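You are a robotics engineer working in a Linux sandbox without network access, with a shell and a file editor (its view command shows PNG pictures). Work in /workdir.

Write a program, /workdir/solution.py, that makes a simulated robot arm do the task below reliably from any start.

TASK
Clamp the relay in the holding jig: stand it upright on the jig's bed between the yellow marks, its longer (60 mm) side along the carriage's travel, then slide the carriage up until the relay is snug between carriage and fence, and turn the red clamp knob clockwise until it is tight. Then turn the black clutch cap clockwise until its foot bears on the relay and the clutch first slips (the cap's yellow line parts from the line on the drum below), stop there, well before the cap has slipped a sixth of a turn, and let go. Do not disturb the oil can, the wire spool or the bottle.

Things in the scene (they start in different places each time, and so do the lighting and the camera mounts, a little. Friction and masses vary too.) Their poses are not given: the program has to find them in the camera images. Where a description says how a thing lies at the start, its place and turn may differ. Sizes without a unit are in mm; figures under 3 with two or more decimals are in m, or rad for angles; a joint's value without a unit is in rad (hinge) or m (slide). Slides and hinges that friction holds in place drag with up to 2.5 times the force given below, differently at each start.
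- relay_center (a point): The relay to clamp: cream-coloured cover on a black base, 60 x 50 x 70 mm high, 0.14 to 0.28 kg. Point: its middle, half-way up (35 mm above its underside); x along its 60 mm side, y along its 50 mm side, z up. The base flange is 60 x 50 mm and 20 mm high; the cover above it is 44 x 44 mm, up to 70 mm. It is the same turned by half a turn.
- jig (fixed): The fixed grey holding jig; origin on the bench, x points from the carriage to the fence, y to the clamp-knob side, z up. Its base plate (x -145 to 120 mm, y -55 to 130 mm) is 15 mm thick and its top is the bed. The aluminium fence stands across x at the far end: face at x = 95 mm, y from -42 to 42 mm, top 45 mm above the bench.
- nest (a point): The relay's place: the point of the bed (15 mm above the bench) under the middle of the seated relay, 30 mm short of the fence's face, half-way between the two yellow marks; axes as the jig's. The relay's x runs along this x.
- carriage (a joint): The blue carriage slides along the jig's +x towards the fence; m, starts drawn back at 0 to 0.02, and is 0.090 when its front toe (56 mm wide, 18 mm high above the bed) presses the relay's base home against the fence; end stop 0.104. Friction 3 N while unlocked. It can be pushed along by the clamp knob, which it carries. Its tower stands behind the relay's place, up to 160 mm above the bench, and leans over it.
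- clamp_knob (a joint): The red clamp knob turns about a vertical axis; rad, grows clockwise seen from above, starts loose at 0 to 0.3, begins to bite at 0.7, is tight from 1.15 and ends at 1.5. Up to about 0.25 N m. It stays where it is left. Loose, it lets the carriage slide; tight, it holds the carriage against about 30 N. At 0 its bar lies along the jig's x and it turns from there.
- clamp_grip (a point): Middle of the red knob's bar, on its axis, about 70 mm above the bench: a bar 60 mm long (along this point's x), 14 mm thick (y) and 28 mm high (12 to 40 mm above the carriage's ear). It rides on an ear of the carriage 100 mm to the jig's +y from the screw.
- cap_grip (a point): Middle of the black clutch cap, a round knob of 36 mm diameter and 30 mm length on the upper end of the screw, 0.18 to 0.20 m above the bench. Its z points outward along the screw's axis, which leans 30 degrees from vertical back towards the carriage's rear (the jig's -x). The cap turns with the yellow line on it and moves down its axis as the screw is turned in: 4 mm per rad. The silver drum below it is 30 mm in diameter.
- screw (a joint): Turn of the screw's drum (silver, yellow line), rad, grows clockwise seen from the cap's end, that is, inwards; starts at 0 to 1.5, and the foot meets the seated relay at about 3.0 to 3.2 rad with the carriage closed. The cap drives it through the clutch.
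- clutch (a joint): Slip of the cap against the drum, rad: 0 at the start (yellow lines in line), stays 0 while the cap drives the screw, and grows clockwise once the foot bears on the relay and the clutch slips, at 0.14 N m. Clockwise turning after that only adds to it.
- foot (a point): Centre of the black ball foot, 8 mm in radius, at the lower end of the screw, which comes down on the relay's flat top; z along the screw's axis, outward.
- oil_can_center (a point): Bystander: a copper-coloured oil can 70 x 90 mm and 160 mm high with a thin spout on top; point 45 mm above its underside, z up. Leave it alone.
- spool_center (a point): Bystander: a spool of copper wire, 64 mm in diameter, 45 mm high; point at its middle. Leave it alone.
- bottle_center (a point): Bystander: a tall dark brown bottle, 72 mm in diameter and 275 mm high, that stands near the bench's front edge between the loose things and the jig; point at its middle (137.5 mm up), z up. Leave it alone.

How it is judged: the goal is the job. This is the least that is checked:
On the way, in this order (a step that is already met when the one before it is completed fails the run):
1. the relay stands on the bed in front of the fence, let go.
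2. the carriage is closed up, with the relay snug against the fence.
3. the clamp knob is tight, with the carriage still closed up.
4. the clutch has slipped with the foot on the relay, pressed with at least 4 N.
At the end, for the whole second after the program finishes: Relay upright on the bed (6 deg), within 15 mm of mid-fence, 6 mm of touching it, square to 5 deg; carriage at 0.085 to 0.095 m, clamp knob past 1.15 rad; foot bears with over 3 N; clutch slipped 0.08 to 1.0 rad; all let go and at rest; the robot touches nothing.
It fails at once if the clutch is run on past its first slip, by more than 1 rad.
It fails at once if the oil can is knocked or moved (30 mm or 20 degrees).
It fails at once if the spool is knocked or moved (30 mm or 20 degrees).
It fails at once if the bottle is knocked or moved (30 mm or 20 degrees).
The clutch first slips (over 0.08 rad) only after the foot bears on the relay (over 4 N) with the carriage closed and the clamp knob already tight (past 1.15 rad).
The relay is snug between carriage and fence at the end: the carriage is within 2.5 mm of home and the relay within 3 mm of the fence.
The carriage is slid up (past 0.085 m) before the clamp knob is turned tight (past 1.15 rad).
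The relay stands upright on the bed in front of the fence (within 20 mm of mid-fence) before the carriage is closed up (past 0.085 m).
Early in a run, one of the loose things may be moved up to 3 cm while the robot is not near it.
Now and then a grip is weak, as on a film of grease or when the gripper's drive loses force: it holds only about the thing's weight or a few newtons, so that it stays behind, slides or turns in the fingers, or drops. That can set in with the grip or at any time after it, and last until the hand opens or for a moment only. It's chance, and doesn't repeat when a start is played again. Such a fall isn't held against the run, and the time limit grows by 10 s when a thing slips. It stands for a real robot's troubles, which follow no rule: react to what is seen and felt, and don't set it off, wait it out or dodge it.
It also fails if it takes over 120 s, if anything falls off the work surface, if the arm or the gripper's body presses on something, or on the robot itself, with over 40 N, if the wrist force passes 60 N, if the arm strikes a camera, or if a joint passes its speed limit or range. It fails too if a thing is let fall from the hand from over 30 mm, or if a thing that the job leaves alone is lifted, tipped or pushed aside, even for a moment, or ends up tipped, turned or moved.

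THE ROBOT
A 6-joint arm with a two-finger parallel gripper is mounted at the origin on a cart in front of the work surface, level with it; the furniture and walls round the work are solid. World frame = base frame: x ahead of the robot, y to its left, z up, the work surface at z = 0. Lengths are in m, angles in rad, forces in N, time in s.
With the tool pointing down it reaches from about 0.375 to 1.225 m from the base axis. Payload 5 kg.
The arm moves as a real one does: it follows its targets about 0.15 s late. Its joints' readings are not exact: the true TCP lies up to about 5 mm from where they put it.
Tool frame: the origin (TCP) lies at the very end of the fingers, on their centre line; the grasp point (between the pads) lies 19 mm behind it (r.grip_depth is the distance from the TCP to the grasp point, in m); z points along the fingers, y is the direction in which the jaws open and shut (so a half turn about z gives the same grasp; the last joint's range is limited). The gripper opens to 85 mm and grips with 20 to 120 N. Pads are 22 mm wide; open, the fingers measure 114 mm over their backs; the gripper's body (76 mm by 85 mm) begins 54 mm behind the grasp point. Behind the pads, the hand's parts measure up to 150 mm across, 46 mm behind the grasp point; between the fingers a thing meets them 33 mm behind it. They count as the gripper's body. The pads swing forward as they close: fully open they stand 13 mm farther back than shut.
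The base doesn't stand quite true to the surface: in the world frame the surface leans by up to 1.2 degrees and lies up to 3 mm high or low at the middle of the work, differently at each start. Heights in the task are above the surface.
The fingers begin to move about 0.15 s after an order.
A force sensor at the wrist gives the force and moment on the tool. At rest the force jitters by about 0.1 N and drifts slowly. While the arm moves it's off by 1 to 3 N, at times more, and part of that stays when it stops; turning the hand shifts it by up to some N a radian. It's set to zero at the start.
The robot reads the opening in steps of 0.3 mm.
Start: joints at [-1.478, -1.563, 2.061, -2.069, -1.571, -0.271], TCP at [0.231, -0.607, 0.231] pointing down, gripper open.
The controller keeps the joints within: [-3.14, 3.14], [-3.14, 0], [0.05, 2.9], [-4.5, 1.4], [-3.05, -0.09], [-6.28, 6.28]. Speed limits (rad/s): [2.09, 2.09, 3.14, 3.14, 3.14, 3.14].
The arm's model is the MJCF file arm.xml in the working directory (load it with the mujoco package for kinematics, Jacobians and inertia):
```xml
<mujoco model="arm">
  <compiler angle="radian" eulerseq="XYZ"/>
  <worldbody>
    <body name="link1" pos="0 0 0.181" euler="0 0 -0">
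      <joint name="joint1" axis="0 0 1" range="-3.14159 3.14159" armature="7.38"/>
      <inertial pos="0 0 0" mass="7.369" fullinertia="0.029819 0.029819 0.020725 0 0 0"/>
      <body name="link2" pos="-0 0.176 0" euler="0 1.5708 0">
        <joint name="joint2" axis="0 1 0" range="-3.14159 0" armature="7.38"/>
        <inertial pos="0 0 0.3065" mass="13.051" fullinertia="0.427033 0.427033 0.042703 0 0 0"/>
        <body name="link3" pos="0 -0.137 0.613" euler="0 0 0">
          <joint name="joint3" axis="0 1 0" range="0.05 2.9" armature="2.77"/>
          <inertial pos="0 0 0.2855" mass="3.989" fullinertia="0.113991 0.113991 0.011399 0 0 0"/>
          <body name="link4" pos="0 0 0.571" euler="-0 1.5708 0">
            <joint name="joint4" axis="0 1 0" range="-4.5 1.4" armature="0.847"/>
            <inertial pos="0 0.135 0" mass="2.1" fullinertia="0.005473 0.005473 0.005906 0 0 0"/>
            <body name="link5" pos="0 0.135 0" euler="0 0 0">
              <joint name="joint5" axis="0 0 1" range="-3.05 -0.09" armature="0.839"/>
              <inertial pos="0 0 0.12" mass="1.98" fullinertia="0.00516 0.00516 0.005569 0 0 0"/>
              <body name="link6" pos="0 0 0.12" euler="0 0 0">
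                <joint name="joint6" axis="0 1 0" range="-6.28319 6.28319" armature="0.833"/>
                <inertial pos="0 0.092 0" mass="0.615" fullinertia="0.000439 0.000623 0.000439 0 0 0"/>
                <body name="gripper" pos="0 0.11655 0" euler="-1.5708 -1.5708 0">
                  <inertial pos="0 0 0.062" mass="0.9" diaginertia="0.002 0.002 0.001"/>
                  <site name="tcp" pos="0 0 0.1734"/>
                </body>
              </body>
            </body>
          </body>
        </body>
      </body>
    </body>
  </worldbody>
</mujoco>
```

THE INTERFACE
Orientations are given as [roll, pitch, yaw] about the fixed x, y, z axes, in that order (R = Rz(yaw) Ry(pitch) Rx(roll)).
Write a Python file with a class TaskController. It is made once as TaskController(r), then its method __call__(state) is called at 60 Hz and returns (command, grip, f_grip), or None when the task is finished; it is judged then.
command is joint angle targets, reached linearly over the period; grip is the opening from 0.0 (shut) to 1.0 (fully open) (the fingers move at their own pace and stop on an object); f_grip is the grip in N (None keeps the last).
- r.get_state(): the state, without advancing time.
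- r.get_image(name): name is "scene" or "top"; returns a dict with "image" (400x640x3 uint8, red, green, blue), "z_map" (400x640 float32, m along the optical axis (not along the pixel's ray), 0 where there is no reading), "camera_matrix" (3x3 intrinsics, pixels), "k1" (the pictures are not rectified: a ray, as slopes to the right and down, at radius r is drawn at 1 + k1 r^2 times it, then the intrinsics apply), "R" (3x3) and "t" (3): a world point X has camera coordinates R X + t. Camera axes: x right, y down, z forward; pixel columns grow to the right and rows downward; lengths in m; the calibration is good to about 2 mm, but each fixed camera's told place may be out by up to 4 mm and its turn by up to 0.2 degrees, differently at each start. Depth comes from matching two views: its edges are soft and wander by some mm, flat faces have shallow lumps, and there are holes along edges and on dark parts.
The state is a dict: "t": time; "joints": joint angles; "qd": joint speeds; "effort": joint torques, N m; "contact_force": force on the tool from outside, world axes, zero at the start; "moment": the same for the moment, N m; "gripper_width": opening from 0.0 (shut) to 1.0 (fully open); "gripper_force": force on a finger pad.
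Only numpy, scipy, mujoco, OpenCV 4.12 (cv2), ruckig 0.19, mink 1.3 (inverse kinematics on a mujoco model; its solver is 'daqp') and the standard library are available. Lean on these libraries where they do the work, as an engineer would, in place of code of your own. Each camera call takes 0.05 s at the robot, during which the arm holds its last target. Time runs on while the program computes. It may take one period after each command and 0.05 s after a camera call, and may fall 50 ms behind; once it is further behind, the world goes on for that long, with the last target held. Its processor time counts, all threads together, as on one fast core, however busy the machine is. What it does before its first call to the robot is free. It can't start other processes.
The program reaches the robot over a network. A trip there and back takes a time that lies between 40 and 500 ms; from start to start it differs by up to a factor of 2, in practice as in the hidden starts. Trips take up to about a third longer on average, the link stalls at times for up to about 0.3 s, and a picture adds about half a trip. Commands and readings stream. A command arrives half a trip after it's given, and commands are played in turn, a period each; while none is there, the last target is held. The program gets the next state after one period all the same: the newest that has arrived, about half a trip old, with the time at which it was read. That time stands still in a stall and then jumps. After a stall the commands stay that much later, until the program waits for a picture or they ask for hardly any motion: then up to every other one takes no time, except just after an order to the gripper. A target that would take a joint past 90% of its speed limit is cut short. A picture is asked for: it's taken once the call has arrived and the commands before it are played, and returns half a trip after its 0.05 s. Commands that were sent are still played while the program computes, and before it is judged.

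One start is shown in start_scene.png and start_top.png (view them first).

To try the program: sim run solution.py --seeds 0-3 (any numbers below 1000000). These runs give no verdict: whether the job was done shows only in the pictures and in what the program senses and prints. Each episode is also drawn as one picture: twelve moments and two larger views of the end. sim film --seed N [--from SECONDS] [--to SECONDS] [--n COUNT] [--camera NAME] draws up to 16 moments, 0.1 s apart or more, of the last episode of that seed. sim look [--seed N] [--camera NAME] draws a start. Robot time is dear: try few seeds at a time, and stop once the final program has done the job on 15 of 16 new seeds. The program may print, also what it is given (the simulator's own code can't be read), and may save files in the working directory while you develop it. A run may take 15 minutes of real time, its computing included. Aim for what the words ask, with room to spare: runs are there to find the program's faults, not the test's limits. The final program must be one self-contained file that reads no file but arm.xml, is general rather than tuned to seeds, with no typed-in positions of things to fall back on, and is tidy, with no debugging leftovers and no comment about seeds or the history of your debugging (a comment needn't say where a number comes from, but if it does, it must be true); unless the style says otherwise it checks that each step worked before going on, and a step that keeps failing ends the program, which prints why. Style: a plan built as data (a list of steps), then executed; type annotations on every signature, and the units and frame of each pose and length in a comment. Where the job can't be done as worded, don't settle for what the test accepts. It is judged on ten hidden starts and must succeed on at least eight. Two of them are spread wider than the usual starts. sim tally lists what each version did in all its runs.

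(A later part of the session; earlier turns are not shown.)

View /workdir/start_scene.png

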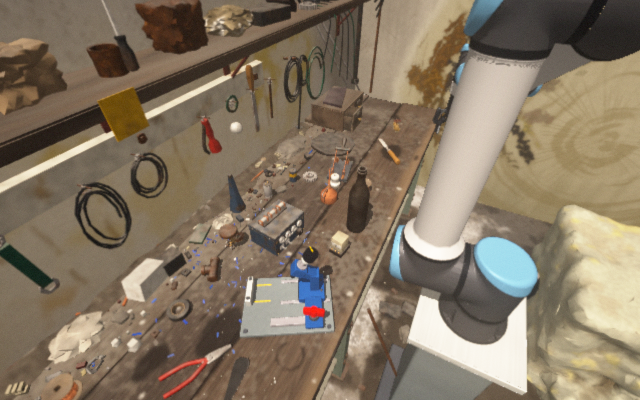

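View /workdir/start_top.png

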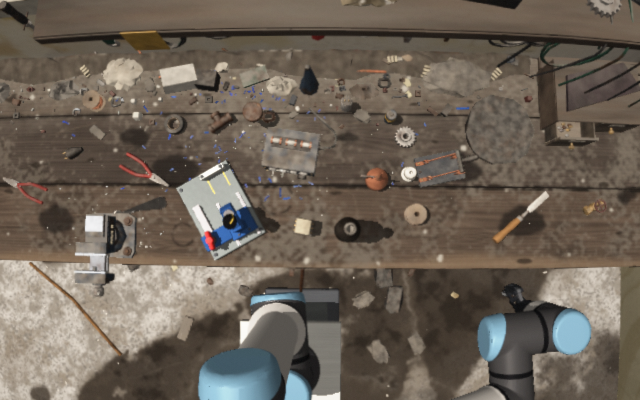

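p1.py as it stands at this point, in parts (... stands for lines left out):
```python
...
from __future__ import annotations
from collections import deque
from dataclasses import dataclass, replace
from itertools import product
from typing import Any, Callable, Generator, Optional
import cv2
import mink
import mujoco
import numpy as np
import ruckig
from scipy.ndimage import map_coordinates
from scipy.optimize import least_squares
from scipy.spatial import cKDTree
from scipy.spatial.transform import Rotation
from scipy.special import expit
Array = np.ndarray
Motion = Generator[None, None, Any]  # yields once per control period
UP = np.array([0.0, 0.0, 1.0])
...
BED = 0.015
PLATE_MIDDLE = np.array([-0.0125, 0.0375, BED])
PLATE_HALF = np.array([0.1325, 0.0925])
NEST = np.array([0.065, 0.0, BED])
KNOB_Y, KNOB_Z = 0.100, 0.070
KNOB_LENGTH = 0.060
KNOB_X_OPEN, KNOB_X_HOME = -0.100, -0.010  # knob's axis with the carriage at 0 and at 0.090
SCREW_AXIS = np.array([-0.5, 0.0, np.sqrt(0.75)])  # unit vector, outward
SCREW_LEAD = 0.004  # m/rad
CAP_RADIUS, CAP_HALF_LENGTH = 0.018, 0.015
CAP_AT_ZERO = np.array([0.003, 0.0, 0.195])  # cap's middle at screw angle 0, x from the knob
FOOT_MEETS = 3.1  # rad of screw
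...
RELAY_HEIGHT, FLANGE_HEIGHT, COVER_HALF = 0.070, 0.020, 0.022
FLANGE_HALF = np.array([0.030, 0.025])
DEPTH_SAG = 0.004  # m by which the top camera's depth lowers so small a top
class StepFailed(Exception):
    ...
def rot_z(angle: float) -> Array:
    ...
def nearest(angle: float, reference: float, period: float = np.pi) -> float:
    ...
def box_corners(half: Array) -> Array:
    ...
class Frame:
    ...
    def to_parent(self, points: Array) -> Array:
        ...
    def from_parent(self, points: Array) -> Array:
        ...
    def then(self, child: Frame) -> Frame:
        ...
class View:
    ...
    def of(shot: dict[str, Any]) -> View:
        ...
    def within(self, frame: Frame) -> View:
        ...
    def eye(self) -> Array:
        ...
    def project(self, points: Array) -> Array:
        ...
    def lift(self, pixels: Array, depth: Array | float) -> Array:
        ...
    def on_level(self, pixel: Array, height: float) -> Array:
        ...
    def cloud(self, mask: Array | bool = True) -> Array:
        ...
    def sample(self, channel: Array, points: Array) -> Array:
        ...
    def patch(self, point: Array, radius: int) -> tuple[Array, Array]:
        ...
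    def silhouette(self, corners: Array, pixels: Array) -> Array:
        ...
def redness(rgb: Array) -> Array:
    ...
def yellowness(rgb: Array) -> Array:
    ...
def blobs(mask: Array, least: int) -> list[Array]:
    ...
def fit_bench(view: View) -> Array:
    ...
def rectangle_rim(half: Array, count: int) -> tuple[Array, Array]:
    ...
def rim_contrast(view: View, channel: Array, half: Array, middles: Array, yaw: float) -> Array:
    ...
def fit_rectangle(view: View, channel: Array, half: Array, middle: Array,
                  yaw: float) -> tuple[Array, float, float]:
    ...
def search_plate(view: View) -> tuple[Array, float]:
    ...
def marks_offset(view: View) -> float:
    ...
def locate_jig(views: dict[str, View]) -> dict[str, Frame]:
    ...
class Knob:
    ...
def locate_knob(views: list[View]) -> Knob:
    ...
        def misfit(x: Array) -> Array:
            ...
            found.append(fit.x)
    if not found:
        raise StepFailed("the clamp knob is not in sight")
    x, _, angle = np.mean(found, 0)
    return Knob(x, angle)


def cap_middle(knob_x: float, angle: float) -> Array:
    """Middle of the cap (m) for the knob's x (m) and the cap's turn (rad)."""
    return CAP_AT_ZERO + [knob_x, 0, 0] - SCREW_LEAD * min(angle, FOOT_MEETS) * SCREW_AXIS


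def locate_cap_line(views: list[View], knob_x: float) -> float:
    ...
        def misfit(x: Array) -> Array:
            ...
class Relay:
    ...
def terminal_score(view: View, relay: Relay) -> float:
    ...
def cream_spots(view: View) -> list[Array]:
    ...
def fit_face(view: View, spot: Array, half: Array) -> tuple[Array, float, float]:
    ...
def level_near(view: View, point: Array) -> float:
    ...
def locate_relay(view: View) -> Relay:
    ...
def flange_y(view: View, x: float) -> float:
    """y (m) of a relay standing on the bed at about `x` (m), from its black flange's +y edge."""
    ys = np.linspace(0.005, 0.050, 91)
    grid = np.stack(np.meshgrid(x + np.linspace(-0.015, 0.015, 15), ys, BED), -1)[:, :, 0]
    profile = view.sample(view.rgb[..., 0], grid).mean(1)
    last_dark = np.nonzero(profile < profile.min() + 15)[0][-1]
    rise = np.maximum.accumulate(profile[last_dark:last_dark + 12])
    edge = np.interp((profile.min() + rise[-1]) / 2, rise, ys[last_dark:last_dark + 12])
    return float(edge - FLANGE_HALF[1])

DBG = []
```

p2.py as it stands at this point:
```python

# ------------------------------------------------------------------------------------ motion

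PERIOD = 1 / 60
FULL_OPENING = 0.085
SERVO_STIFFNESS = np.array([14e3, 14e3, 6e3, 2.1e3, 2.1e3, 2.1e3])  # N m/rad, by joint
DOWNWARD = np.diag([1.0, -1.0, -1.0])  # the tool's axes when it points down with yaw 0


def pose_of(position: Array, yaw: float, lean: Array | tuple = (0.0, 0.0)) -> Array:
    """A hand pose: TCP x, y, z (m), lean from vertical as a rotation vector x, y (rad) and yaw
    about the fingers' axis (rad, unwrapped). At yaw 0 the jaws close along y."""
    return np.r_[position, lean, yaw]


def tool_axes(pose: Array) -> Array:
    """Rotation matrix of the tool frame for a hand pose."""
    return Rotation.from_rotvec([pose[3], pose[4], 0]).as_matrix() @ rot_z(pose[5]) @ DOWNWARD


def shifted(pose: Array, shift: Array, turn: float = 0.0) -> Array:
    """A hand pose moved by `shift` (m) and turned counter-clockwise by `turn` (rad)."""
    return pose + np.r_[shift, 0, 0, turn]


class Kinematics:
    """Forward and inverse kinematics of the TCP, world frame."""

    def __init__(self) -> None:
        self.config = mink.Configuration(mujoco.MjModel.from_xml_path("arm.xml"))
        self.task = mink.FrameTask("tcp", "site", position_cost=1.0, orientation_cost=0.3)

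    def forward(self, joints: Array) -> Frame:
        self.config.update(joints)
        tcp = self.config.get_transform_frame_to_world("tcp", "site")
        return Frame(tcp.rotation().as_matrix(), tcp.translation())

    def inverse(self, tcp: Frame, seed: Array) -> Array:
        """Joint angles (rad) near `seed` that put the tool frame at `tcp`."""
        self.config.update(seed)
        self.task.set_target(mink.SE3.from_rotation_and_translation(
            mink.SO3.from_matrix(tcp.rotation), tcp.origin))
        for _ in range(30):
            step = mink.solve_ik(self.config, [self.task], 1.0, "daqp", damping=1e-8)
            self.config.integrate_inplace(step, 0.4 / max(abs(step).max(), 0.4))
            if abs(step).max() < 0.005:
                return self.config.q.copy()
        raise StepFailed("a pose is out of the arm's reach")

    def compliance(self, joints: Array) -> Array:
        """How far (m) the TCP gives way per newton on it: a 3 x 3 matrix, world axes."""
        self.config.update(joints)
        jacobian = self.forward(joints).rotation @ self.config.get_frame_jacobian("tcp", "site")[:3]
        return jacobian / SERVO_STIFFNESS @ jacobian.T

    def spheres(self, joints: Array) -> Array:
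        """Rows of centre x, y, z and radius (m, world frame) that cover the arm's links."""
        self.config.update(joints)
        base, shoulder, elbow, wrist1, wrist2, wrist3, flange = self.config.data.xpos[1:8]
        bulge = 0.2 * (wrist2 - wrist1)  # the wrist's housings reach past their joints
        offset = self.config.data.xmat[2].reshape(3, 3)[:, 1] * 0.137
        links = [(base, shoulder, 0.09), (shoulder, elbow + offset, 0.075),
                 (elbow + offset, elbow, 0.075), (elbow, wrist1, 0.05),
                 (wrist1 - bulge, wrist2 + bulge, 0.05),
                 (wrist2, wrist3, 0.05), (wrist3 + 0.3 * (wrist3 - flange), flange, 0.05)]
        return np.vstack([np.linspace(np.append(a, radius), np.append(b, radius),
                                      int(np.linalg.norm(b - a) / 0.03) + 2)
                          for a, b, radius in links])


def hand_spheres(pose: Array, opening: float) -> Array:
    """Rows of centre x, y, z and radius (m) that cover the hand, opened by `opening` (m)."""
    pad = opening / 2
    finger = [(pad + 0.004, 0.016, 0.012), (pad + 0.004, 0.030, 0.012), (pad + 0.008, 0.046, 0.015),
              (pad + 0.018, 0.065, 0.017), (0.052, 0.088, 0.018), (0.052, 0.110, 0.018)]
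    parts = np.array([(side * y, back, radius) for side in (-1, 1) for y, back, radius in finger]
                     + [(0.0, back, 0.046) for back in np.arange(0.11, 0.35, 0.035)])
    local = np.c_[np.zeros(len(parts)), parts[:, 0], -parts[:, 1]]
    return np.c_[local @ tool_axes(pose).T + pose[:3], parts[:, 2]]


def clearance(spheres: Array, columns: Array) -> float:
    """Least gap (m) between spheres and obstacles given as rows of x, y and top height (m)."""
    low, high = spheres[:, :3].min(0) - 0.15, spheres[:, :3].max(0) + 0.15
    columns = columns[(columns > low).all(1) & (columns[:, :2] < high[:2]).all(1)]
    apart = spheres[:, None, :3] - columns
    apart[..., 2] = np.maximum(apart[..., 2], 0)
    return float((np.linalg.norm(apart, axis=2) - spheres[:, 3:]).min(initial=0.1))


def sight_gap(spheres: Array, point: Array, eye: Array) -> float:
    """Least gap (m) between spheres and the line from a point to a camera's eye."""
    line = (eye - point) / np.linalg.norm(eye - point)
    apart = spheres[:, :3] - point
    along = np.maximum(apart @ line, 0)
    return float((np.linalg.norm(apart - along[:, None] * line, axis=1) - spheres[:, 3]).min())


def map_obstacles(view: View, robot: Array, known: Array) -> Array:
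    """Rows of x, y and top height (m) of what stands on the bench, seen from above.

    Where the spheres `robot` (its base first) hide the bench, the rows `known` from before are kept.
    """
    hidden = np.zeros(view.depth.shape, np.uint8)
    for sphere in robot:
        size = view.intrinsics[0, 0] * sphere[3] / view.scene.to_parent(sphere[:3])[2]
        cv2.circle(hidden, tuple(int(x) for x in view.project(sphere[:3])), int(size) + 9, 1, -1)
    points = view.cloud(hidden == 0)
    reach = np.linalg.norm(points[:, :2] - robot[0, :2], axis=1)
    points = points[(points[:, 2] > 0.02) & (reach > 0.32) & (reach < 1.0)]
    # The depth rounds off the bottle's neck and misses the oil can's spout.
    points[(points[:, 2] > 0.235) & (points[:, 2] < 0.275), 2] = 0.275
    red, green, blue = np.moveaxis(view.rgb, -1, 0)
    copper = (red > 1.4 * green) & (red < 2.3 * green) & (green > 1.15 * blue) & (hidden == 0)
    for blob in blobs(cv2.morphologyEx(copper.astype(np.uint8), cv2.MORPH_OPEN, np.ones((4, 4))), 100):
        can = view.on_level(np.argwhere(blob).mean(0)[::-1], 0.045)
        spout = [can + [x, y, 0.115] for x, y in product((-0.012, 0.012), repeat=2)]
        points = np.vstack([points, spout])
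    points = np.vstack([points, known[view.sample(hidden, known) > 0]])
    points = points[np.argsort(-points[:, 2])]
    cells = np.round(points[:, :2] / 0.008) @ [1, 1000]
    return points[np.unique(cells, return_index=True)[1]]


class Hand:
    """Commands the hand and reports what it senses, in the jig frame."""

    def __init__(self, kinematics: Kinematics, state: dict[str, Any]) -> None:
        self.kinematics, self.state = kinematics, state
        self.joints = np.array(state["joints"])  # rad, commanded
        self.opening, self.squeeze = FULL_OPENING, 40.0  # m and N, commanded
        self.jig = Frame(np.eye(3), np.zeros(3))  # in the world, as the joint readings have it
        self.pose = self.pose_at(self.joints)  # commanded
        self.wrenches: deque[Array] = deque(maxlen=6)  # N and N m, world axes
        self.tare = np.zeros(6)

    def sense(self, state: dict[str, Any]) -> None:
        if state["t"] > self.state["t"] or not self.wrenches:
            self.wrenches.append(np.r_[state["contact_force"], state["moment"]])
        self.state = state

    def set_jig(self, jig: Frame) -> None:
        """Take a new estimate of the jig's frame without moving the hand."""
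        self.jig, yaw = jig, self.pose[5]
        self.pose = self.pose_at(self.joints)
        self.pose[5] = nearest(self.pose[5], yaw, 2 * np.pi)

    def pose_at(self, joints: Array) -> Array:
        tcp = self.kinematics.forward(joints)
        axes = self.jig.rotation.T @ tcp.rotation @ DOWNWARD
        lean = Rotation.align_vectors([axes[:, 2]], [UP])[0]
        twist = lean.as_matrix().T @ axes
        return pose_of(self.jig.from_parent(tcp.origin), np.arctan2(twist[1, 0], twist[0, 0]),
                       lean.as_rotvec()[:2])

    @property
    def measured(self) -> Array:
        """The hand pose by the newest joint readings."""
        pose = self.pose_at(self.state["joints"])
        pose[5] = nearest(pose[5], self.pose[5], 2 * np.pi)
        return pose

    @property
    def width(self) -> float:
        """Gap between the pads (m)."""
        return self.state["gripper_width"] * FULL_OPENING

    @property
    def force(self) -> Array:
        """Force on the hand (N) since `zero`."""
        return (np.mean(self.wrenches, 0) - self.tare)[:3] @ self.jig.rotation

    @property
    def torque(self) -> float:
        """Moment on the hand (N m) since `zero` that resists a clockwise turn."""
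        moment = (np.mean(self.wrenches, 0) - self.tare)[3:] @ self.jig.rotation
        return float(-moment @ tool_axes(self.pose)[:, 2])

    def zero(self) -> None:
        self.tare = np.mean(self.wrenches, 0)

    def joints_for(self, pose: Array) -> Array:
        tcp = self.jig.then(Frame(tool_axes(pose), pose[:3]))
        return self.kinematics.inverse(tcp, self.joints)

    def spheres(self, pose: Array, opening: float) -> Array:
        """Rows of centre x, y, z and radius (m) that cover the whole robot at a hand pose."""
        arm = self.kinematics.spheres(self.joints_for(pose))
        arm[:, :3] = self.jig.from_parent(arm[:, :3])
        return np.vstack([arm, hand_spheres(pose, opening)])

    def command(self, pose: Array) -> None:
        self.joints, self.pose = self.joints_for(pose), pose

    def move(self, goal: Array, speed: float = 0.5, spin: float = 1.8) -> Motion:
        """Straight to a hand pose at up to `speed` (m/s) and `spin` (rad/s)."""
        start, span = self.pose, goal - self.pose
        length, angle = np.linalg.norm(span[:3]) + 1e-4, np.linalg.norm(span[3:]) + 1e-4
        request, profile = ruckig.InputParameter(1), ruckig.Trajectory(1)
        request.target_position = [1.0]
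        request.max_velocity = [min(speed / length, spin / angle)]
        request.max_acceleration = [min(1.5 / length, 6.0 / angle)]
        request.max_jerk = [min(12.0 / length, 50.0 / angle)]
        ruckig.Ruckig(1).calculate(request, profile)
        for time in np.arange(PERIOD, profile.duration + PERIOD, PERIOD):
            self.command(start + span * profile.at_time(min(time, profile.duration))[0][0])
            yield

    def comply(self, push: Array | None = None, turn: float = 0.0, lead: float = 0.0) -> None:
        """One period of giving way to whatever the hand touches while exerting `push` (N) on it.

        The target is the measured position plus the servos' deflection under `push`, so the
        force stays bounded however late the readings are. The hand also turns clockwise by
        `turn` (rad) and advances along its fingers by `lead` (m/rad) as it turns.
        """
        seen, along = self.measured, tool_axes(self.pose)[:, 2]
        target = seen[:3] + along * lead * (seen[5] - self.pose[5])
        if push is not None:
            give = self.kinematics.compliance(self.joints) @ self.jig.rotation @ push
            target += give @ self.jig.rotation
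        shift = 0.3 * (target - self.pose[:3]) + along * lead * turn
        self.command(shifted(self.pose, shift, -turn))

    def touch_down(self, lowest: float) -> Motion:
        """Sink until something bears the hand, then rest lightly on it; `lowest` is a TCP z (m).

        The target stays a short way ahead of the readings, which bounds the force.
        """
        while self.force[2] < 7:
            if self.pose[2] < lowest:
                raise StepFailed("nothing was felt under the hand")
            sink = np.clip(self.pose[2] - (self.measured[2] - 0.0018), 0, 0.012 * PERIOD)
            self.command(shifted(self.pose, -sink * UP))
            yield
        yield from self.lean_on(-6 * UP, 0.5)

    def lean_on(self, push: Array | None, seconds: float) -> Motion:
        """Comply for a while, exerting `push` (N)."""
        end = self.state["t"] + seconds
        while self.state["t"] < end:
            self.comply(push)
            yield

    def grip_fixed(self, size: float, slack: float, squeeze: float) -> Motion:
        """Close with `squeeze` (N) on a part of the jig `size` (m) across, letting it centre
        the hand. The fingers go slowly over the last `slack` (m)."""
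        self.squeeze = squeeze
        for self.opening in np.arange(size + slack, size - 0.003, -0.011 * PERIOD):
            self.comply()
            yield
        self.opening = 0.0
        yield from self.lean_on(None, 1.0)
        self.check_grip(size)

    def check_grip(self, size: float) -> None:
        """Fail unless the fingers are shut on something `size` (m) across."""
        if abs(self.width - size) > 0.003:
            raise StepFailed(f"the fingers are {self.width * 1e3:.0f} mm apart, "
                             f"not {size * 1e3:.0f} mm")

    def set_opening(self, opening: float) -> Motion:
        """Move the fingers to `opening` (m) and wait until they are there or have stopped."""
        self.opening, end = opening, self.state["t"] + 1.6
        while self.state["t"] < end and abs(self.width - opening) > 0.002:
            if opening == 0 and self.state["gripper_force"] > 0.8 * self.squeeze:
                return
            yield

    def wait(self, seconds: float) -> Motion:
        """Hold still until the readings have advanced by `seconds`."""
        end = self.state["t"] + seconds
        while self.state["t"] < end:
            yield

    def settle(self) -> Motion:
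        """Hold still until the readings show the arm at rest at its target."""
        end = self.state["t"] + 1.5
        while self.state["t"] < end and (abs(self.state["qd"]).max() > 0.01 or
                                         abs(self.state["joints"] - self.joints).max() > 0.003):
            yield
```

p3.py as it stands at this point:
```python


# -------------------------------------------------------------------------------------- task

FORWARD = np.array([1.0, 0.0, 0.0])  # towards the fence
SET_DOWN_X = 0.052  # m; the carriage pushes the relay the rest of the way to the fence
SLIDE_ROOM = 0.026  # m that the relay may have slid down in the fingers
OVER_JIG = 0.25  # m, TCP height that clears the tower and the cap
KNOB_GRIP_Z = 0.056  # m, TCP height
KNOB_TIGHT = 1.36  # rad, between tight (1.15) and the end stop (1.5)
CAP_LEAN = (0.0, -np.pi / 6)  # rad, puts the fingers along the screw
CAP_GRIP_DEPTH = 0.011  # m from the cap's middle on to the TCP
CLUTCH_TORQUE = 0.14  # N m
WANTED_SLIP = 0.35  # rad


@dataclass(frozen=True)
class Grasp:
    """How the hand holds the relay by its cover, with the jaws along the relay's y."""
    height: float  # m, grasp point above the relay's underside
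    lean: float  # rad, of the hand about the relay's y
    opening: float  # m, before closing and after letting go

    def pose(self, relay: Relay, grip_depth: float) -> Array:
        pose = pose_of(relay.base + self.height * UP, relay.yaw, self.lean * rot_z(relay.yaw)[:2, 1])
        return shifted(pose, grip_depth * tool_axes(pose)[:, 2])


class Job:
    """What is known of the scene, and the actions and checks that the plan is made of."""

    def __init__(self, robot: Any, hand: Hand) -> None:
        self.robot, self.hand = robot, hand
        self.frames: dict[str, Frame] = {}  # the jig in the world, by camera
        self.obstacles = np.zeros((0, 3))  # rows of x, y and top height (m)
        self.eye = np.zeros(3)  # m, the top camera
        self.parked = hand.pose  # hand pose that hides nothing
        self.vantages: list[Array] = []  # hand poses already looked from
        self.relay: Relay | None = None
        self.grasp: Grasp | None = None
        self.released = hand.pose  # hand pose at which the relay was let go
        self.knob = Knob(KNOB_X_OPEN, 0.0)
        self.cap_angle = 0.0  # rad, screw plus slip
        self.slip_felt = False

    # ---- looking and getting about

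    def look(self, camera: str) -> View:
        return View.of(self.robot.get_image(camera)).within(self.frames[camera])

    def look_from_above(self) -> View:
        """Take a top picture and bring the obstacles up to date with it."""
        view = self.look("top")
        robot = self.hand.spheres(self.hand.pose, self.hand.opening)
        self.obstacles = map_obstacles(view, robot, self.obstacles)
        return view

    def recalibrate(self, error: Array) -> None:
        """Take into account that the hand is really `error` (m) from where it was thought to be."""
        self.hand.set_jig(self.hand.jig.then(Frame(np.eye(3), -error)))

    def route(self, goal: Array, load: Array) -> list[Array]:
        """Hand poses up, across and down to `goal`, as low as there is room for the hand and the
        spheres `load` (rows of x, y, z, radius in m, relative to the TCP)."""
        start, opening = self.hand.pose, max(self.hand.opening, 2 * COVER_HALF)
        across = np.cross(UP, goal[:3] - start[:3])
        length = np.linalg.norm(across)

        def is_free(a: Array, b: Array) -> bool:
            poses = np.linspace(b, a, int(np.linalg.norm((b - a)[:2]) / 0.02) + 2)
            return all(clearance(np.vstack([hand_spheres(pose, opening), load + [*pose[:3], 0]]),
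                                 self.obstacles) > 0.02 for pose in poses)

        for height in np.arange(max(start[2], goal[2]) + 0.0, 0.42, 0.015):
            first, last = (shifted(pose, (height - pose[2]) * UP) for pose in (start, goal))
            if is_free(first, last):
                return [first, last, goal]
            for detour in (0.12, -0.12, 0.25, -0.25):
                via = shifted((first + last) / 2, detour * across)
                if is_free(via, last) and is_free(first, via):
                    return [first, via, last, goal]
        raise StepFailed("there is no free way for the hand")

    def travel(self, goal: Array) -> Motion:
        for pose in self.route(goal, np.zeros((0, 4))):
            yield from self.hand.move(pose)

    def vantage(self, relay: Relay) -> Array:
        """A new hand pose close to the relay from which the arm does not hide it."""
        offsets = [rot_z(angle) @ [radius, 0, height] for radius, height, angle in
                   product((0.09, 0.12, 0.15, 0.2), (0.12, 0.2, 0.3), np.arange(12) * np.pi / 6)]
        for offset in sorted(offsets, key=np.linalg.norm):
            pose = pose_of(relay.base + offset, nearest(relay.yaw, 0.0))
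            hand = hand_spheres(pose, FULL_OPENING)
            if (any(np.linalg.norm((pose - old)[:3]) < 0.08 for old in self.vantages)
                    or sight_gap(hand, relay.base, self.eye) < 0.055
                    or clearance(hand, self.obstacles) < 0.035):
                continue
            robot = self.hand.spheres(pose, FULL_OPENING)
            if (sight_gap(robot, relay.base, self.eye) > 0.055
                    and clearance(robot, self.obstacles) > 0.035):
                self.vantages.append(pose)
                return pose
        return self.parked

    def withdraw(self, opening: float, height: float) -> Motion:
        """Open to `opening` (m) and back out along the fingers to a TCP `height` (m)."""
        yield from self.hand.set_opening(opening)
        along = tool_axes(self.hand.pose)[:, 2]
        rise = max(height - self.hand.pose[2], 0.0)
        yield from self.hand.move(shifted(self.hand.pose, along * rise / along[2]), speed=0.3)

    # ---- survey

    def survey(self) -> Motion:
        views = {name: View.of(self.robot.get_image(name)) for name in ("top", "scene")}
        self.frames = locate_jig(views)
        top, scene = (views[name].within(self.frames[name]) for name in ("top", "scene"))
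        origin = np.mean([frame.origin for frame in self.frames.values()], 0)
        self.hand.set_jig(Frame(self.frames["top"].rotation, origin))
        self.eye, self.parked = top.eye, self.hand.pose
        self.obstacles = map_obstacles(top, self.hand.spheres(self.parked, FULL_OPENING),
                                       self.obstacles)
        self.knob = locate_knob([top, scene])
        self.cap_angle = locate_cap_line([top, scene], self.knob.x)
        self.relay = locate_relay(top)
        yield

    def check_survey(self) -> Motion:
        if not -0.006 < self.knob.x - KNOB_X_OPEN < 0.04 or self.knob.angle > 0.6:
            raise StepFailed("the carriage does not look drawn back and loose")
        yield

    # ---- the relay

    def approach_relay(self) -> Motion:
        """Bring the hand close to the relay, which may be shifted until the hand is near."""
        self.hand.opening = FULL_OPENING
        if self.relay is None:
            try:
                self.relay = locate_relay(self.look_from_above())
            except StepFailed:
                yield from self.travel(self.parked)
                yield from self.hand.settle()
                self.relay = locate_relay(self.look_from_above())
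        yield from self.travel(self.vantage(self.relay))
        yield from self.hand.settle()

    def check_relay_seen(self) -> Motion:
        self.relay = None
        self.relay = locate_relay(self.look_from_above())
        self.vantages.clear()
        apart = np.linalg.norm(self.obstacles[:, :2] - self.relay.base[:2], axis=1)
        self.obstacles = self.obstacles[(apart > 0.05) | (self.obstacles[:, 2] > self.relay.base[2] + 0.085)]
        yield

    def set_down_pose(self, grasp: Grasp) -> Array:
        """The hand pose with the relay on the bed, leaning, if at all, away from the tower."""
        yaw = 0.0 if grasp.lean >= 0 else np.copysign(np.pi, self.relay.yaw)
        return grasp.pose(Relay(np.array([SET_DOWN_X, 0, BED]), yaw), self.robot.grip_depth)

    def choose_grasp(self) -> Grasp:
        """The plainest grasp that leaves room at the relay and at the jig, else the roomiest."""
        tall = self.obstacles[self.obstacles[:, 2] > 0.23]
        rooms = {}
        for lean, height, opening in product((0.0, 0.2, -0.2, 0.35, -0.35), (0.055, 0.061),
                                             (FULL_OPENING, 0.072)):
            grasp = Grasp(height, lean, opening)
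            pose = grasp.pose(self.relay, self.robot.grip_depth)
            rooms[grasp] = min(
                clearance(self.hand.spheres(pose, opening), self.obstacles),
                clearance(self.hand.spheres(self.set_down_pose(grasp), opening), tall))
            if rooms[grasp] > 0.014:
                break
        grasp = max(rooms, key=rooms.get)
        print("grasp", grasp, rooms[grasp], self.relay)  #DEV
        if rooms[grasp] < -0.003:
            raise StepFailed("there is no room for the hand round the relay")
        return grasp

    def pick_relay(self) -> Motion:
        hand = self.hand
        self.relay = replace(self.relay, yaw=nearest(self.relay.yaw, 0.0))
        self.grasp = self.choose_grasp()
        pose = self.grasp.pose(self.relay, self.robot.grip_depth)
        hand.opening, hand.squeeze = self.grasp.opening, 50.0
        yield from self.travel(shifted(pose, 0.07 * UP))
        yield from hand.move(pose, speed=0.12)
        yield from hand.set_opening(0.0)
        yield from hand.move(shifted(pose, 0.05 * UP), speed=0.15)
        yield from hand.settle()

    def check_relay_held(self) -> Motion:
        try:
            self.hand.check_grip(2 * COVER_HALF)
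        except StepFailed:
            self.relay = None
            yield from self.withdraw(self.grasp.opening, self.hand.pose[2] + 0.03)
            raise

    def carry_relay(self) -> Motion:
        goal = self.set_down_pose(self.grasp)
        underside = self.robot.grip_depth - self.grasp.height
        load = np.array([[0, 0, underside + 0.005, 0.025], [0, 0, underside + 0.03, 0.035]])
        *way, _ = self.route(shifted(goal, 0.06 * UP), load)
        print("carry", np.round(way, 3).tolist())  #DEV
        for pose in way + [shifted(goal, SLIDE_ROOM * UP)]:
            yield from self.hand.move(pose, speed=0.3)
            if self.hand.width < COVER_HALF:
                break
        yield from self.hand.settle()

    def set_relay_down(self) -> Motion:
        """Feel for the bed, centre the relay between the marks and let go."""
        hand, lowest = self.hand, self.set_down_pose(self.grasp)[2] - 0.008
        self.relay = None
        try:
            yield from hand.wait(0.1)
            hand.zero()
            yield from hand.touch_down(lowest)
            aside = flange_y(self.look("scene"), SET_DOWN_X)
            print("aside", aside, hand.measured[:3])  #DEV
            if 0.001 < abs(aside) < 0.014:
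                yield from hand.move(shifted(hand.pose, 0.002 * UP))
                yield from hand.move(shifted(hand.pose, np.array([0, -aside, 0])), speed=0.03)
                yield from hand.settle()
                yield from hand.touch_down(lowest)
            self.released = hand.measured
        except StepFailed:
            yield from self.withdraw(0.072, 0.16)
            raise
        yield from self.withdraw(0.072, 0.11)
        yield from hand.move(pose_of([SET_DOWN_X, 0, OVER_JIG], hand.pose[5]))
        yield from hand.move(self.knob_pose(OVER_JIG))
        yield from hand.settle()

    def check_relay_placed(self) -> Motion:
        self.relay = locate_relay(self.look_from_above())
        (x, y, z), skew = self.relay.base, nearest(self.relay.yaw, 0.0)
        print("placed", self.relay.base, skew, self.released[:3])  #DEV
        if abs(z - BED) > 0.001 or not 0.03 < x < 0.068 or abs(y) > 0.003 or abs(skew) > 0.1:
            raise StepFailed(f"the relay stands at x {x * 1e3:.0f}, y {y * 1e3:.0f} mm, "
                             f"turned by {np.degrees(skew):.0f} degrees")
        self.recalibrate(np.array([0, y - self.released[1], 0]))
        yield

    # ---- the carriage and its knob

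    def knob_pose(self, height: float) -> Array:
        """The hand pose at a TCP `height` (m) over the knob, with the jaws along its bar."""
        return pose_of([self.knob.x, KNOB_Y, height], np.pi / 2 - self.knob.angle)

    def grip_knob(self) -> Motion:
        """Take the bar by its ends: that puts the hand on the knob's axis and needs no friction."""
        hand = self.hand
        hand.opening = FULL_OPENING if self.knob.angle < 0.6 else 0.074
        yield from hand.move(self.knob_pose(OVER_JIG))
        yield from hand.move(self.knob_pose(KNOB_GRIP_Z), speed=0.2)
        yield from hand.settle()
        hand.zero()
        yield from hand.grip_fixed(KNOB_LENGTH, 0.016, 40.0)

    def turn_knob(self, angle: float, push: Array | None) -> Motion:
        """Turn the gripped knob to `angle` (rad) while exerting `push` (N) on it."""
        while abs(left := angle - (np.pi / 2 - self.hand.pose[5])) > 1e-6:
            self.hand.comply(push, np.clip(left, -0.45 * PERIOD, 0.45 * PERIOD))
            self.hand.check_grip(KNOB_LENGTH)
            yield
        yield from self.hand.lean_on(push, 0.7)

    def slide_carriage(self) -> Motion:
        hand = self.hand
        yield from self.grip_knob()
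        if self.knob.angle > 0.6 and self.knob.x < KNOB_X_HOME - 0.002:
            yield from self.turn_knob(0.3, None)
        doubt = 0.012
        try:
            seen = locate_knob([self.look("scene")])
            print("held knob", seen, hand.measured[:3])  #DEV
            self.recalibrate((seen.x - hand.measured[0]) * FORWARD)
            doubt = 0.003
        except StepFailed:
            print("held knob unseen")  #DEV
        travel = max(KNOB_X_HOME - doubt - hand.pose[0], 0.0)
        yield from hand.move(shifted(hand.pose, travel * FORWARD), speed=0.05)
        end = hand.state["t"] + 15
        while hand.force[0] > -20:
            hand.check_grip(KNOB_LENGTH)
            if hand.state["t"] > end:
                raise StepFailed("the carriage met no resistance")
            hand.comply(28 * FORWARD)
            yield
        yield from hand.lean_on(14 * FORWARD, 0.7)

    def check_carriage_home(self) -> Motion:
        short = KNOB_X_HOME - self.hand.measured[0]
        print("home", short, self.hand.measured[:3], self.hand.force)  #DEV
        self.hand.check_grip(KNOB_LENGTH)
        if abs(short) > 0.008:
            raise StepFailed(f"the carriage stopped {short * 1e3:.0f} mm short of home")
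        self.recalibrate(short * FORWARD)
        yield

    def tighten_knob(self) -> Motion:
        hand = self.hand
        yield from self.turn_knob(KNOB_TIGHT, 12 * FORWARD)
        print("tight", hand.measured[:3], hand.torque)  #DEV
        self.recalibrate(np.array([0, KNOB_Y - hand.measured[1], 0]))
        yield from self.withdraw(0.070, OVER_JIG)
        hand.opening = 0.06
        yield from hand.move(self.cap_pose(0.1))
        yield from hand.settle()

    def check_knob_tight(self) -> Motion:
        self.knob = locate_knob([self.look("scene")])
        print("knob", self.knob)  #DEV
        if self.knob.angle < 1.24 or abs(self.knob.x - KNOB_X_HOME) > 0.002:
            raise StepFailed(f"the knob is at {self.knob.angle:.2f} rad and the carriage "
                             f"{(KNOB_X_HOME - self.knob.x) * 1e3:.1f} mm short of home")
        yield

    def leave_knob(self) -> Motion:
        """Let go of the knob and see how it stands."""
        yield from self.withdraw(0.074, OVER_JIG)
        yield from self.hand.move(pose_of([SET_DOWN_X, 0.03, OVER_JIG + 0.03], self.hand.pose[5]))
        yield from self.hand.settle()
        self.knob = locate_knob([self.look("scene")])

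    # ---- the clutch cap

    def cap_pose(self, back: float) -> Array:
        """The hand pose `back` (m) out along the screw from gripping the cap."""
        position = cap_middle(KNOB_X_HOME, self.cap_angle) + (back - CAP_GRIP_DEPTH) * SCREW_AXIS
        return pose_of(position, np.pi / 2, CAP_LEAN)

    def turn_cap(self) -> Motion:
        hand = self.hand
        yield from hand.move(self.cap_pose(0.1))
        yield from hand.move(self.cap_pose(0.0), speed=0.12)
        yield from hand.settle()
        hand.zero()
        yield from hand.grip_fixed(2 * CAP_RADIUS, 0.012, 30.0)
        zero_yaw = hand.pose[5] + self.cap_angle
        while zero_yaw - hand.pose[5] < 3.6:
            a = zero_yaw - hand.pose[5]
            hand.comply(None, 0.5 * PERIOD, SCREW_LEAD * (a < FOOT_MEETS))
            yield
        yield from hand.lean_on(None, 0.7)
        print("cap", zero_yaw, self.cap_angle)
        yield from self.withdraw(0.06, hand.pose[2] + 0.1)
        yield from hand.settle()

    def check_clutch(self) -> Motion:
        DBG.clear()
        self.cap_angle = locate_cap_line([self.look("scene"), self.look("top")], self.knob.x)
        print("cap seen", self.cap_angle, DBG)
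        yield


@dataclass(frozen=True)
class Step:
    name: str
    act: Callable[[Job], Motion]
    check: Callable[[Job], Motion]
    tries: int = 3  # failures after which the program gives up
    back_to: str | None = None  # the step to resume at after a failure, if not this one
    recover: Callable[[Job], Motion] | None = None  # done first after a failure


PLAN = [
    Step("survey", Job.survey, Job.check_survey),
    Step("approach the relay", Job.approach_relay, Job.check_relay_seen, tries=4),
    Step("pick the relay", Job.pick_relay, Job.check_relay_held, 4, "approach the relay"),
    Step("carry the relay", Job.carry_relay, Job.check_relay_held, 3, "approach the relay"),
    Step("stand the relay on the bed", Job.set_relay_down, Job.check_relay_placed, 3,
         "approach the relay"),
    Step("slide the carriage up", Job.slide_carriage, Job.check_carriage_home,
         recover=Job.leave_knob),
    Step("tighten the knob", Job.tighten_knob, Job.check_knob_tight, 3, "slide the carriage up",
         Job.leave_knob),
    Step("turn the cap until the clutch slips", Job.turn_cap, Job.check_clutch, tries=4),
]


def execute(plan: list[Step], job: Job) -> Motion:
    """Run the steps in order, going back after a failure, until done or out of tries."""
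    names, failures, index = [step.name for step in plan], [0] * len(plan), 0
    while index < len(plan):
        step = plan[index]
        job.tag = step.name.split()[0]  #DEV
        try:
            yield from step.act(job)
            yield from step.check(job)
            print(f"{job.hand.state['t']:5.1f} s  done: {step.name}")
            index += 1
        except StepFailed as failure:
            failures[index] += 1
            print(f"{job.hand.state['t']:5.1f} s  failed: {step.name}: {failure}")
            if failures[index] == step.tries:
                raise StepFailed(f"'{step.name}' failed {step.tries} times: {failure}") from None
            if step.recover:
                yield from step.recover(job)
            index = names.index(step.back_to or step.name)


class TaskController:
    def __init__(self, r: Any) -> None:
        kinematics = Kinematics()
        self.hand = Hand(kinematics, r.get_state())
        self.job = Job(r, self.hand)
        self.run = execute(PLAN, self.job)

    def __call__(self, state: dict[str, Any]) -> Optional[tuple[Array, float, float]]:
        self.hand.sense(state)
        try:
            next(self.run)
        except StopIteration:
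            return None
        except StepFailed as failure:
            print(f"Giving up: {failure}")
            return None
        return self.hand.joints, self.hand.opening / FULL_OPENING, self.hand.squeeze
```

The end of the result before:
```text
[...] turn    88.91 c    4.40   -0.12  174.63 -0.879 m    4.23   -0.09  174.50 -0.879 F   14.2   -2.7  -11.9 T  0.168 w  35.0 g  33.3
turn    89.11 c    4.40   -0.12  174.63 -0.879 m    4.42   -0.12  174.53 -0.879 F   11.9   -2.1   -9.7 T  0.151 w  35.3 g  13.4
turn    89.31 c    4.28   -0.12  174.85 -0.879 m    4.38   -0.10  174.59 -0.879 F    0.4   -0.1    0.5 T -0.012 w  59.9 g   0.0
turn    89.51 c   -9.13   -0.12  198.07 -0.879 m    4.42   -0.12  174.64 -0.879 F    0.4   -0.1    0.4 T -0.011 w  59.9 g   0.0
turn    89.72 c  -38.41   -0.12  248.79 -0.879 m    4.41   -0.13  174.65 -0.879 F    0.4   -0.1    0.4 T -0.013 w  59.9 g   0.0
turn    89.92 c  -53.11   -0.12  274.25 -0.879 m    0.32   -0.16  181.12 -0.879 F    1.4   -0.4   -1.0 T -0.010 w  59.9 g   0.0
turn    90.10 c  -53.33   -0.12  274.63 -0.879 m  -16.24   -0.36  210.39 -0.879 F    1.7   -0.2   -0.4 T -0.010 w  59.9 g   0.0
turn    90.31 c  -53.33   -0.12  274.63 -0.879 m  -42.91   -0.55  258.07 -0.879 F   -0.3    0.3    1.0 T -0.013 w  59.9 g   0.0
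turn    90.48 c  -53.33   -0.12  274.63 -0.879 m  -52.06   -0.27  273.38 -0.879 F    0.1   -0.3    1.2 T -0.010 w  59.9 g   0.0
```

```bash
cd /workdir; python - <<'E'
s=open('p1.py').read()
s=s.replace("    return float(edge - FLANGE_HALF[1])","    return float(edge - FLANGE_HALF[1] + 0.0023)  # blur pulls the edge into the dark side")
s=s.replace('''def cap_middle(''','''def locate_ear(view: View) -> tuple[float, float]:
    """x and width (m) of the blue ear's outer end, which shows even when the knob is gripped."""
    xs = np.arange(KNOB_X_OPEN - 0.04, KNOB_X_HOME + 0.04, 0.0005)
    grid = np.stack(np.meshgrid(xs, KNOB_Y + np.array([0.019, 0.021, 0.023]), 0.037), -1)[:, :, 0]
    red, blue = (view.sample(view.rgb[..., i], grid).mean(0) for i in (0, 2))
    inside = np.clip(((blue - red) / (blue + red + 10) - 0.12) / 0.15, 0, 1) + 1e-9
    return float(np.average(xs, weights=inside)), float(inside.sum() * 0.0005)


def cap_middle(''')
open('p1.py','w').write(s)

s=open('p2.py').read()
a=s.index("    def comply(");b=s.index("    def touch_down(")
s=s[:a]+'''    def comply(self, push: Array | None = None, turn: float = 0.0,
               feed: Callable[[float], Array] | None = None) -> None:
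        """One period of giving way to whatever the hand touches while exerting `push` (N) on it.

        The target is the measured position plus the servos' deflection under `push`, so the
        force stays bounded however late the readings are. The hand also turns clockwise by
        `turn` (rad); `feed` gives the position (m) by yaw (rad) of a part that moves as it turns.
        """
        seen, yaw = self.measured, self.pose[5]
        shift = seen[:3] - self.pose[:3]
        if push is not None:
            give = self.kinematics.compliance(self.joints) @ self.jig.rotation @ push
            shift += give @ self.jig.rotation
        shift *= 0.3
        if feed is not None:
            shift += 0.3 * (feed(yaw) - feed(seen[5])) + feed(yaw - turn) - feed(yaw)
        self.command(shifted(self.pose, shift, -turn))

'''+s[b:]
open('p2.py','w').write(s)

s=open('p3.py').read()
s=s.replace("CLUTCH_TORQUE = 0.14  # N m\nWANTED_SLIP = 0.35  # rad","SLIP_TORQUE = 0.125  # N m, just under the clutch's 0.14\nSLIP_STARTS = (3.0, 3.3)  # rad of cap, the range in which the clutch can first slip\nWANTED_SLIP = 0.32  # rad")
s=s.replace("        self.slip_felt = False\n","        self.slip_start: float | None = None  # rad of cap at which the clutch was felt to slip\n")
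s=s.replace("        self.cap_angle = 0.0 ","        self.ear = (0.0, 0.0)  # m, x from the knob's and width, as the scene camera shows them\n        self.cap_angle = 0.0 ")
s=s.replace("        self.knob = Knob(KNOB_X_OPEN","        self.y_known = False  # whether a placed relay has shown the hand's error in y\n        self.knob = Knob(KNOB_X_OPEN")
s=s.replace("        self.cap_angle = locate_cap_line([top, scene], self.knob.x)\n","        ear_x, ear_width = locate_ear(scene)\n        self.ear = (ear_x - self.knob.x, ear_width)\n        self.cap_angle = locate_cap_line([top, scene], self.knob.x)\n")
s=s.replace('aside = flange_y(self.look("scene"), SET_DOWN_X)','aside = 0.0 if self.y_known else flange_y(self.look("scene"), SET_DOWN_X)')
s=s.replace('''        if abs(z - BED) > 0.001 or not 0.03 < x < 0.068 or abs(y) > 0.003 or abs(skew) > 0.1:
''','''        seated = abs(z - BED) < 0.001 and 0.03 < x < 0.068 and abs(skew) < 0.1
        if seated and abs(y - self.released[1]) < 0.015:
            self.recalibrate(np.array([0, y - self.released[1], 0]))
            self.y_known = True
        if not seated or abs(y) > 0.003:
''').replace('''        self.recalibrate(np.array([0, y - self.released[1], 0]))
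        yield
''','''        yield
''')
a=s.index("        doubt = 0.012");b=s.index("        end = hand.state")
s=s[:a]+'''        ear_x, ear_width = locate_ear(self.look("scene"))
        error, doubt = ear_x - self.ear[0] - hand.measured[0], 0.012
        print("ear", error, ear_width, self.ear)  #DEV
        if abs(ear_width - self.ear[1]) < 0.004 and abs(error) < doubt:
            self.recalibrate(error * FORWARD)
            doubt = 0.003
        travel = max(KNOB_X_HOME - doubt - hand.pose[0], 0.0)
        yield from hand.move(shifted(hand.pose, travel * FORWARD), speed=0.05)
        yield from hand.settle()
'''+s[b:]
s=s.replace("hand.force[0] > -20","hand.force[0] > -18").replace("hand.comply(28 *","hand.comply(26 *").replace("lean_on(14 * FORWARD, 0.7)","lean_on(12 * FORWARD, 0.8)")
a=s.index("        zero_yaw = hand.pose[5]");b=s.index("@dataclass(frozen=True)\nclass Step")
s=s[:a]+'''        zero_yaw = hand.pose[5] + self.cap_angle  # the hand's yaw for a cap angle of 0
        goal = (self.slip_start or SLIP_STARTS[1]) + WANTED_SLIP
        while (angle := zero_yaw - hand.pose[5]) < goal:
            felt_at = zero_yaw - hand.measured[5]
            if self.slip_start is None and felt_at > 2.8 and hand.torque > SLIP_TORQUE:
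                self.slip_start = float(np.clip(felt_at, *SLIP_STARTS))
                goal = self.slip_start + WANTED_SLIP
                print("felt", felt_at)  #DEV
            spin = np.interp(angle, [2.6, 3.0], [0.7, 0.3])
            hand.comply(-2 * SCREW_AXIS, spin * PERIOD, lambda yaw: cap_middle(0, zero_yaw - yaw))
            yield
        yield from hand.lean_on(None, 0.7)
        yield from self.leave_cap()

    def leave_cap(self) -> Motion:
        """Let go of the cap and read its turn from its line, as it may have lagged the fingers."""
        yield from self.withdraw(0.06, self.cap_pose(0.11)[2])
        yield from self.hand.settle()
        DBG.clear()  #DEV
        self.cap_angle = locate_cap_line([self.look("scene"), self.look("top")], self.knob.x)
        print("cap seen", self.cap_angle, DBG)  #DEV

    def check_clutch(self) -> Motion:
        if self.slip_start is None:
            raise StepFailed(f"the clutch was not felt to slip by {self.cap_angle:.2f} rad")
        slip = self.cap_angle - self.slip_start
        if slip < 0.18:
            raise StepFailed(f"the clutch has slipped by only {slip:.2f} rad")
        print(f"The clutch has slipped by about {slip:.2f} rad.")
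        yield


'''+s[b:]
s=s.replace("Job.check_clutch, tries=4),","Job.check_clutch, tries=4,\n         recover=Job.leave_cap),")
open('p3.py','w').write(s)
E
cat p1.py p2.py p3.py tail.py > dev.py; mv data/e* old; sim run dev.py --seeds 3-6 | grep -v drawn
```

```text
seed 3: ran (61.49 s, 0.38 s of it while the program computed)
  peaks (forces smoothed over 0.04 s; joint_speed as a share of its limit): {'wrist_N': 29.65, 'joint_speed': 0.69}
  printed:
    data/e41980672.pkl
      1.3 s  done: survey
      4.7 s  done: approach the relay
    grasp Grasp(height=0.055, lean=0.0, opening=0.085) 0.01994753108797724 Relay(base=array([-0.2471, -0.2724,  0.    ]), yaw=-0.5058513093322485)
      8.7 s  done: pick the relay
    carry [[-0.247, -0.272, 0.171, 0.0, 0.0, -0.506], [-0.065, -0.172, 0.171, 0.0, 0.0, -0.253], [0.052, 0.0, 0.171, 0.0, 0.0, 0.0]]
     12.8 s  done: carry the relay
    aside 0.001163574108201875 [ 0.0528 -0.0005  0.0527]
    placed [ 0.0548 -0.0028  0.015 ] -0.003502139964312356 [ 0.0537 -0.0021  0.0527]
     27.5 s  done: stand the relay on the bed
    ear -0.002240359066800271 0.05004764348268509 (0.0004112564243647504, 0.051481135189533234)
    home -0.00035416267044382707 [-0.0096  0.0997  0.0576] [-15.0876  -2.6383  -2.8772]
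     38.5 s  done: slide the carriage up
    tight [-0.0095  0.0992  0.0577] 0.2947342802629613
    knob Knob(x=-0.009688239220602935, angle=1.3418212334650577)
     46.1 s  done: tighten the knob
    felt 3.202831206137842
    cap seen 3.50226649854509 [(array([3.4965, 0.0001, 0.    ]), 0.16529701608783026), (array([ 3.508 ,  0.0006, -0.0007]), 0.22789985393989604)]
    The clutch has slipped by about 0.30 rad.
     59.9 s  done: turn the cap until the clutch slips
seed 4: ran (62.89 s, 0.47 s of it while the program computed)
  peaks (forces smoothed over 0.04 s; joint_speed as a share of its limit): {'wrist_N': 27.39, 'joint_speed': 0.65}
  printed:
    data/e152665902.pkl
      1.4 s  done: survey
      4.8 s  done: approach the relay
    grasp Grasp(height=0.055, lean=0.0, opening=0.085) 0.043125694533777306 Relay(base=array([-0.0904, -0.401 ,  0.    ]), yaw=0.021706889225294294)
      8.9 s  done: pick the relay
    carry [[-0.09, -0.401, 0.111, 0.0, 0.0, 0.022], [-0.067, -0.183, 0.111, 0.0, 0.0, 0.011], [0.052, 0.0, 0.111, 0.0, 0.0, 0.0]]
     12.5 s  done: carry the relay
    aside 0.0034052139757588425 [ 0.0533 -0.0003  0.0518]
    placed [ 0.0541 -0.0006  0.015 ] 0.00018058684695597732 [ 0.054  -0.0039  0.0517]
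     28.5 s  done: stand the relay on the bed
    ear -0.0037835344013690264 0.05093555897474289 (-0.0006118705521146045, 0.05103649944067001)
    home -0.00025134420589901715 [-0.0097  0.1003  0.0582] [-14.9627  -0.6836  -1.7882]
     39.8 s  done: slide the carriage up
    tight [-0.0097  0.0999  0.0583] 0.28841667496187795
    knob Knob(x=-0.011389083268208589, angle=1.3451537823223385)
     47.6 s  done: tighten the knob
    felt 3.228760284203309
    cap seen 3.5187736532350047 [(array([3.5001, 0.    , 0.    ]), 0.1061085170534062), (array([ 3.5375,  0.002 , -0.0008]), 0.2223856246398507)]
    The clutch has slipped by about 0.29 rad.
     61.1 s  done: turn the cap until the clutch slips
seed 5: ran (86.9 s, 0.54 s of it while the program computed)
  peaks (forces smoothed over 0.04 s; joint_speed as a share of its limit): {'wrist_N': 31.44, 'joint_speed': 0.65}
  printed:
    data/e67358171.pkl
      1.4 s  done: survey
      4.5 s  done: approach the relay
    grasp Grasp(height=0.055, lean=0.0, opening=0.085) 0.025992610805262994 Relay(base=array([-0.2739, -0.3734,  0.    ]), yaw=-1.237826128251825)
      8.5 s  done: pick the relay
    carry [[-0.274, -0.373, 0.216, 0.0, 0.0, -1.238], [0.052, 0.0, 0.216, 0.0, 0.0, 0.0]]
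     12.9 s  done: carry the relay
    aside 0.0015193659142961058 [ 0.0527 -0.0002  0.0533]
    placed [ 0.0261 -0.0032  0.015 ] 0.12560126930523374 [ 0.0532 -0.0017  0.0532]
     27.0 s  failed: stand the relay on the bed: the relay stands at x 26, y -3 mm, turned by 7 degrees
     30.8 s  done: approach the relay
    grasp Grasp(height=0.055, lean=0.0, opening=0.085) 0.03277648132765294 Relay(base=array([ 0.0261, -0.0032,  0.015 ]), yaw=0.12463445099284323)
     34.9 s  done: pick the relay
    carry [[0.026, -0.003, 0.111, 0.0, 0.0, 0.125], [0.052, 0.0, 0.111, 0.0, 0.0, 0.0]]
     36.7 s  done: carry the relay
    aside 0.0014869775220466112 [ 0.0533 -0.0005  0.0514]
    placed [ 0.0538 -0.0018  0.015 ] 0.012021996463622649 [ 0.0538 -0.0022  0.0515]
     52.2 s  done: stand the relay on the bed
    ear -0.0012181778398335369 0.050384148955345154 (-0.000431548466812981, 0.05044535920023918)
    home 0.0004969273411450561 [-0.0105  0.1003  0.0573] [-15.2271  -1.8179  -1.2048]
     63.3 s  done: slide the carriage up
    tight [-0.0093  0.0995  0.0575] 0.3093774897567329
    knob Knob(x=-0.011050882250940692, angle=1.3740427165835007)
     70.8 s  done: tighten the knob
    felt 3.212130629916544
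    cap seen 3.4865109353398314 [(array([3.4865, 0.0005, 0.    ]), 0.06221758367325417)]
    The clutch has slipped by about 0.27 rad.
     85.2 s  done: turn the cap until the clutch slips
seed 6: ran (63.23 s, 0.44 s of it while the program computed)
  peaks (forces smoothed over 0.04 s; joint_speed as a share of its limit): {'wrist_N': 24.07, 'joint_speed': 0.67}
  printed:
    data/e275745670.pkl
      1.2 s  done: survey
      5.3 s  done: approach the relay
    grasp Grasp(height=0.055, lean=0.0, opening=0.085) 0.03084162804591485 Relay(base=array([-0.1119, -0.3916,  0.    ]), yaw=1.2986677077297442)
      9.3 s  done: pick the relay
    carry [[-0.112, -0.392, 0.171, 0.0, 0.0, 1.299], [-0.077, -0.176, 0.171, 0.0, 0.0, 0.649], [0.052, 0.0, 0.171, 0.0, 0.0, 0.0]]
     13.6 s  done: carry the relay
    aside 0.0013094539359119854 [ 0.0529 -0.0004  0.0522]
    placed [ 0.051  -0.0017  0.015 ] 0.009343895403635656 [ 0.0536 -0.002   0.0522]
     28.4 s  done: stand the relay on the bed
    ear -0.000643329680154181 0.05061962828040123 (-0.0003091366049458172, 0.05070211738348007)
    home -0.0006390984601363885 [-0.0094  0.1002  0.0571] [-15.155  -1.723  -1.14 ]
     40.6 s  done: slide the carriage up
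    tight [-0.01    0.1001  0.0572] 0.31596102375681023
    knob Knob(x=-0.010156019168307957, angle=1.3360771893232999)
     48.4 s  done: tighten the knob
    felt 3.1685022168053707
    cap seen 3.392780777561293 [(array([ 3.4267,  0.0002, -0.0006]), 0.058308927177235945), (array([ 3.3588,  0.0006, -0.0001]), 0.19366024632502116)]
    The clutch has slipped by about 0.22 rad.
     61.6 s  done: turn the cap until the clutch slips
4 run
```

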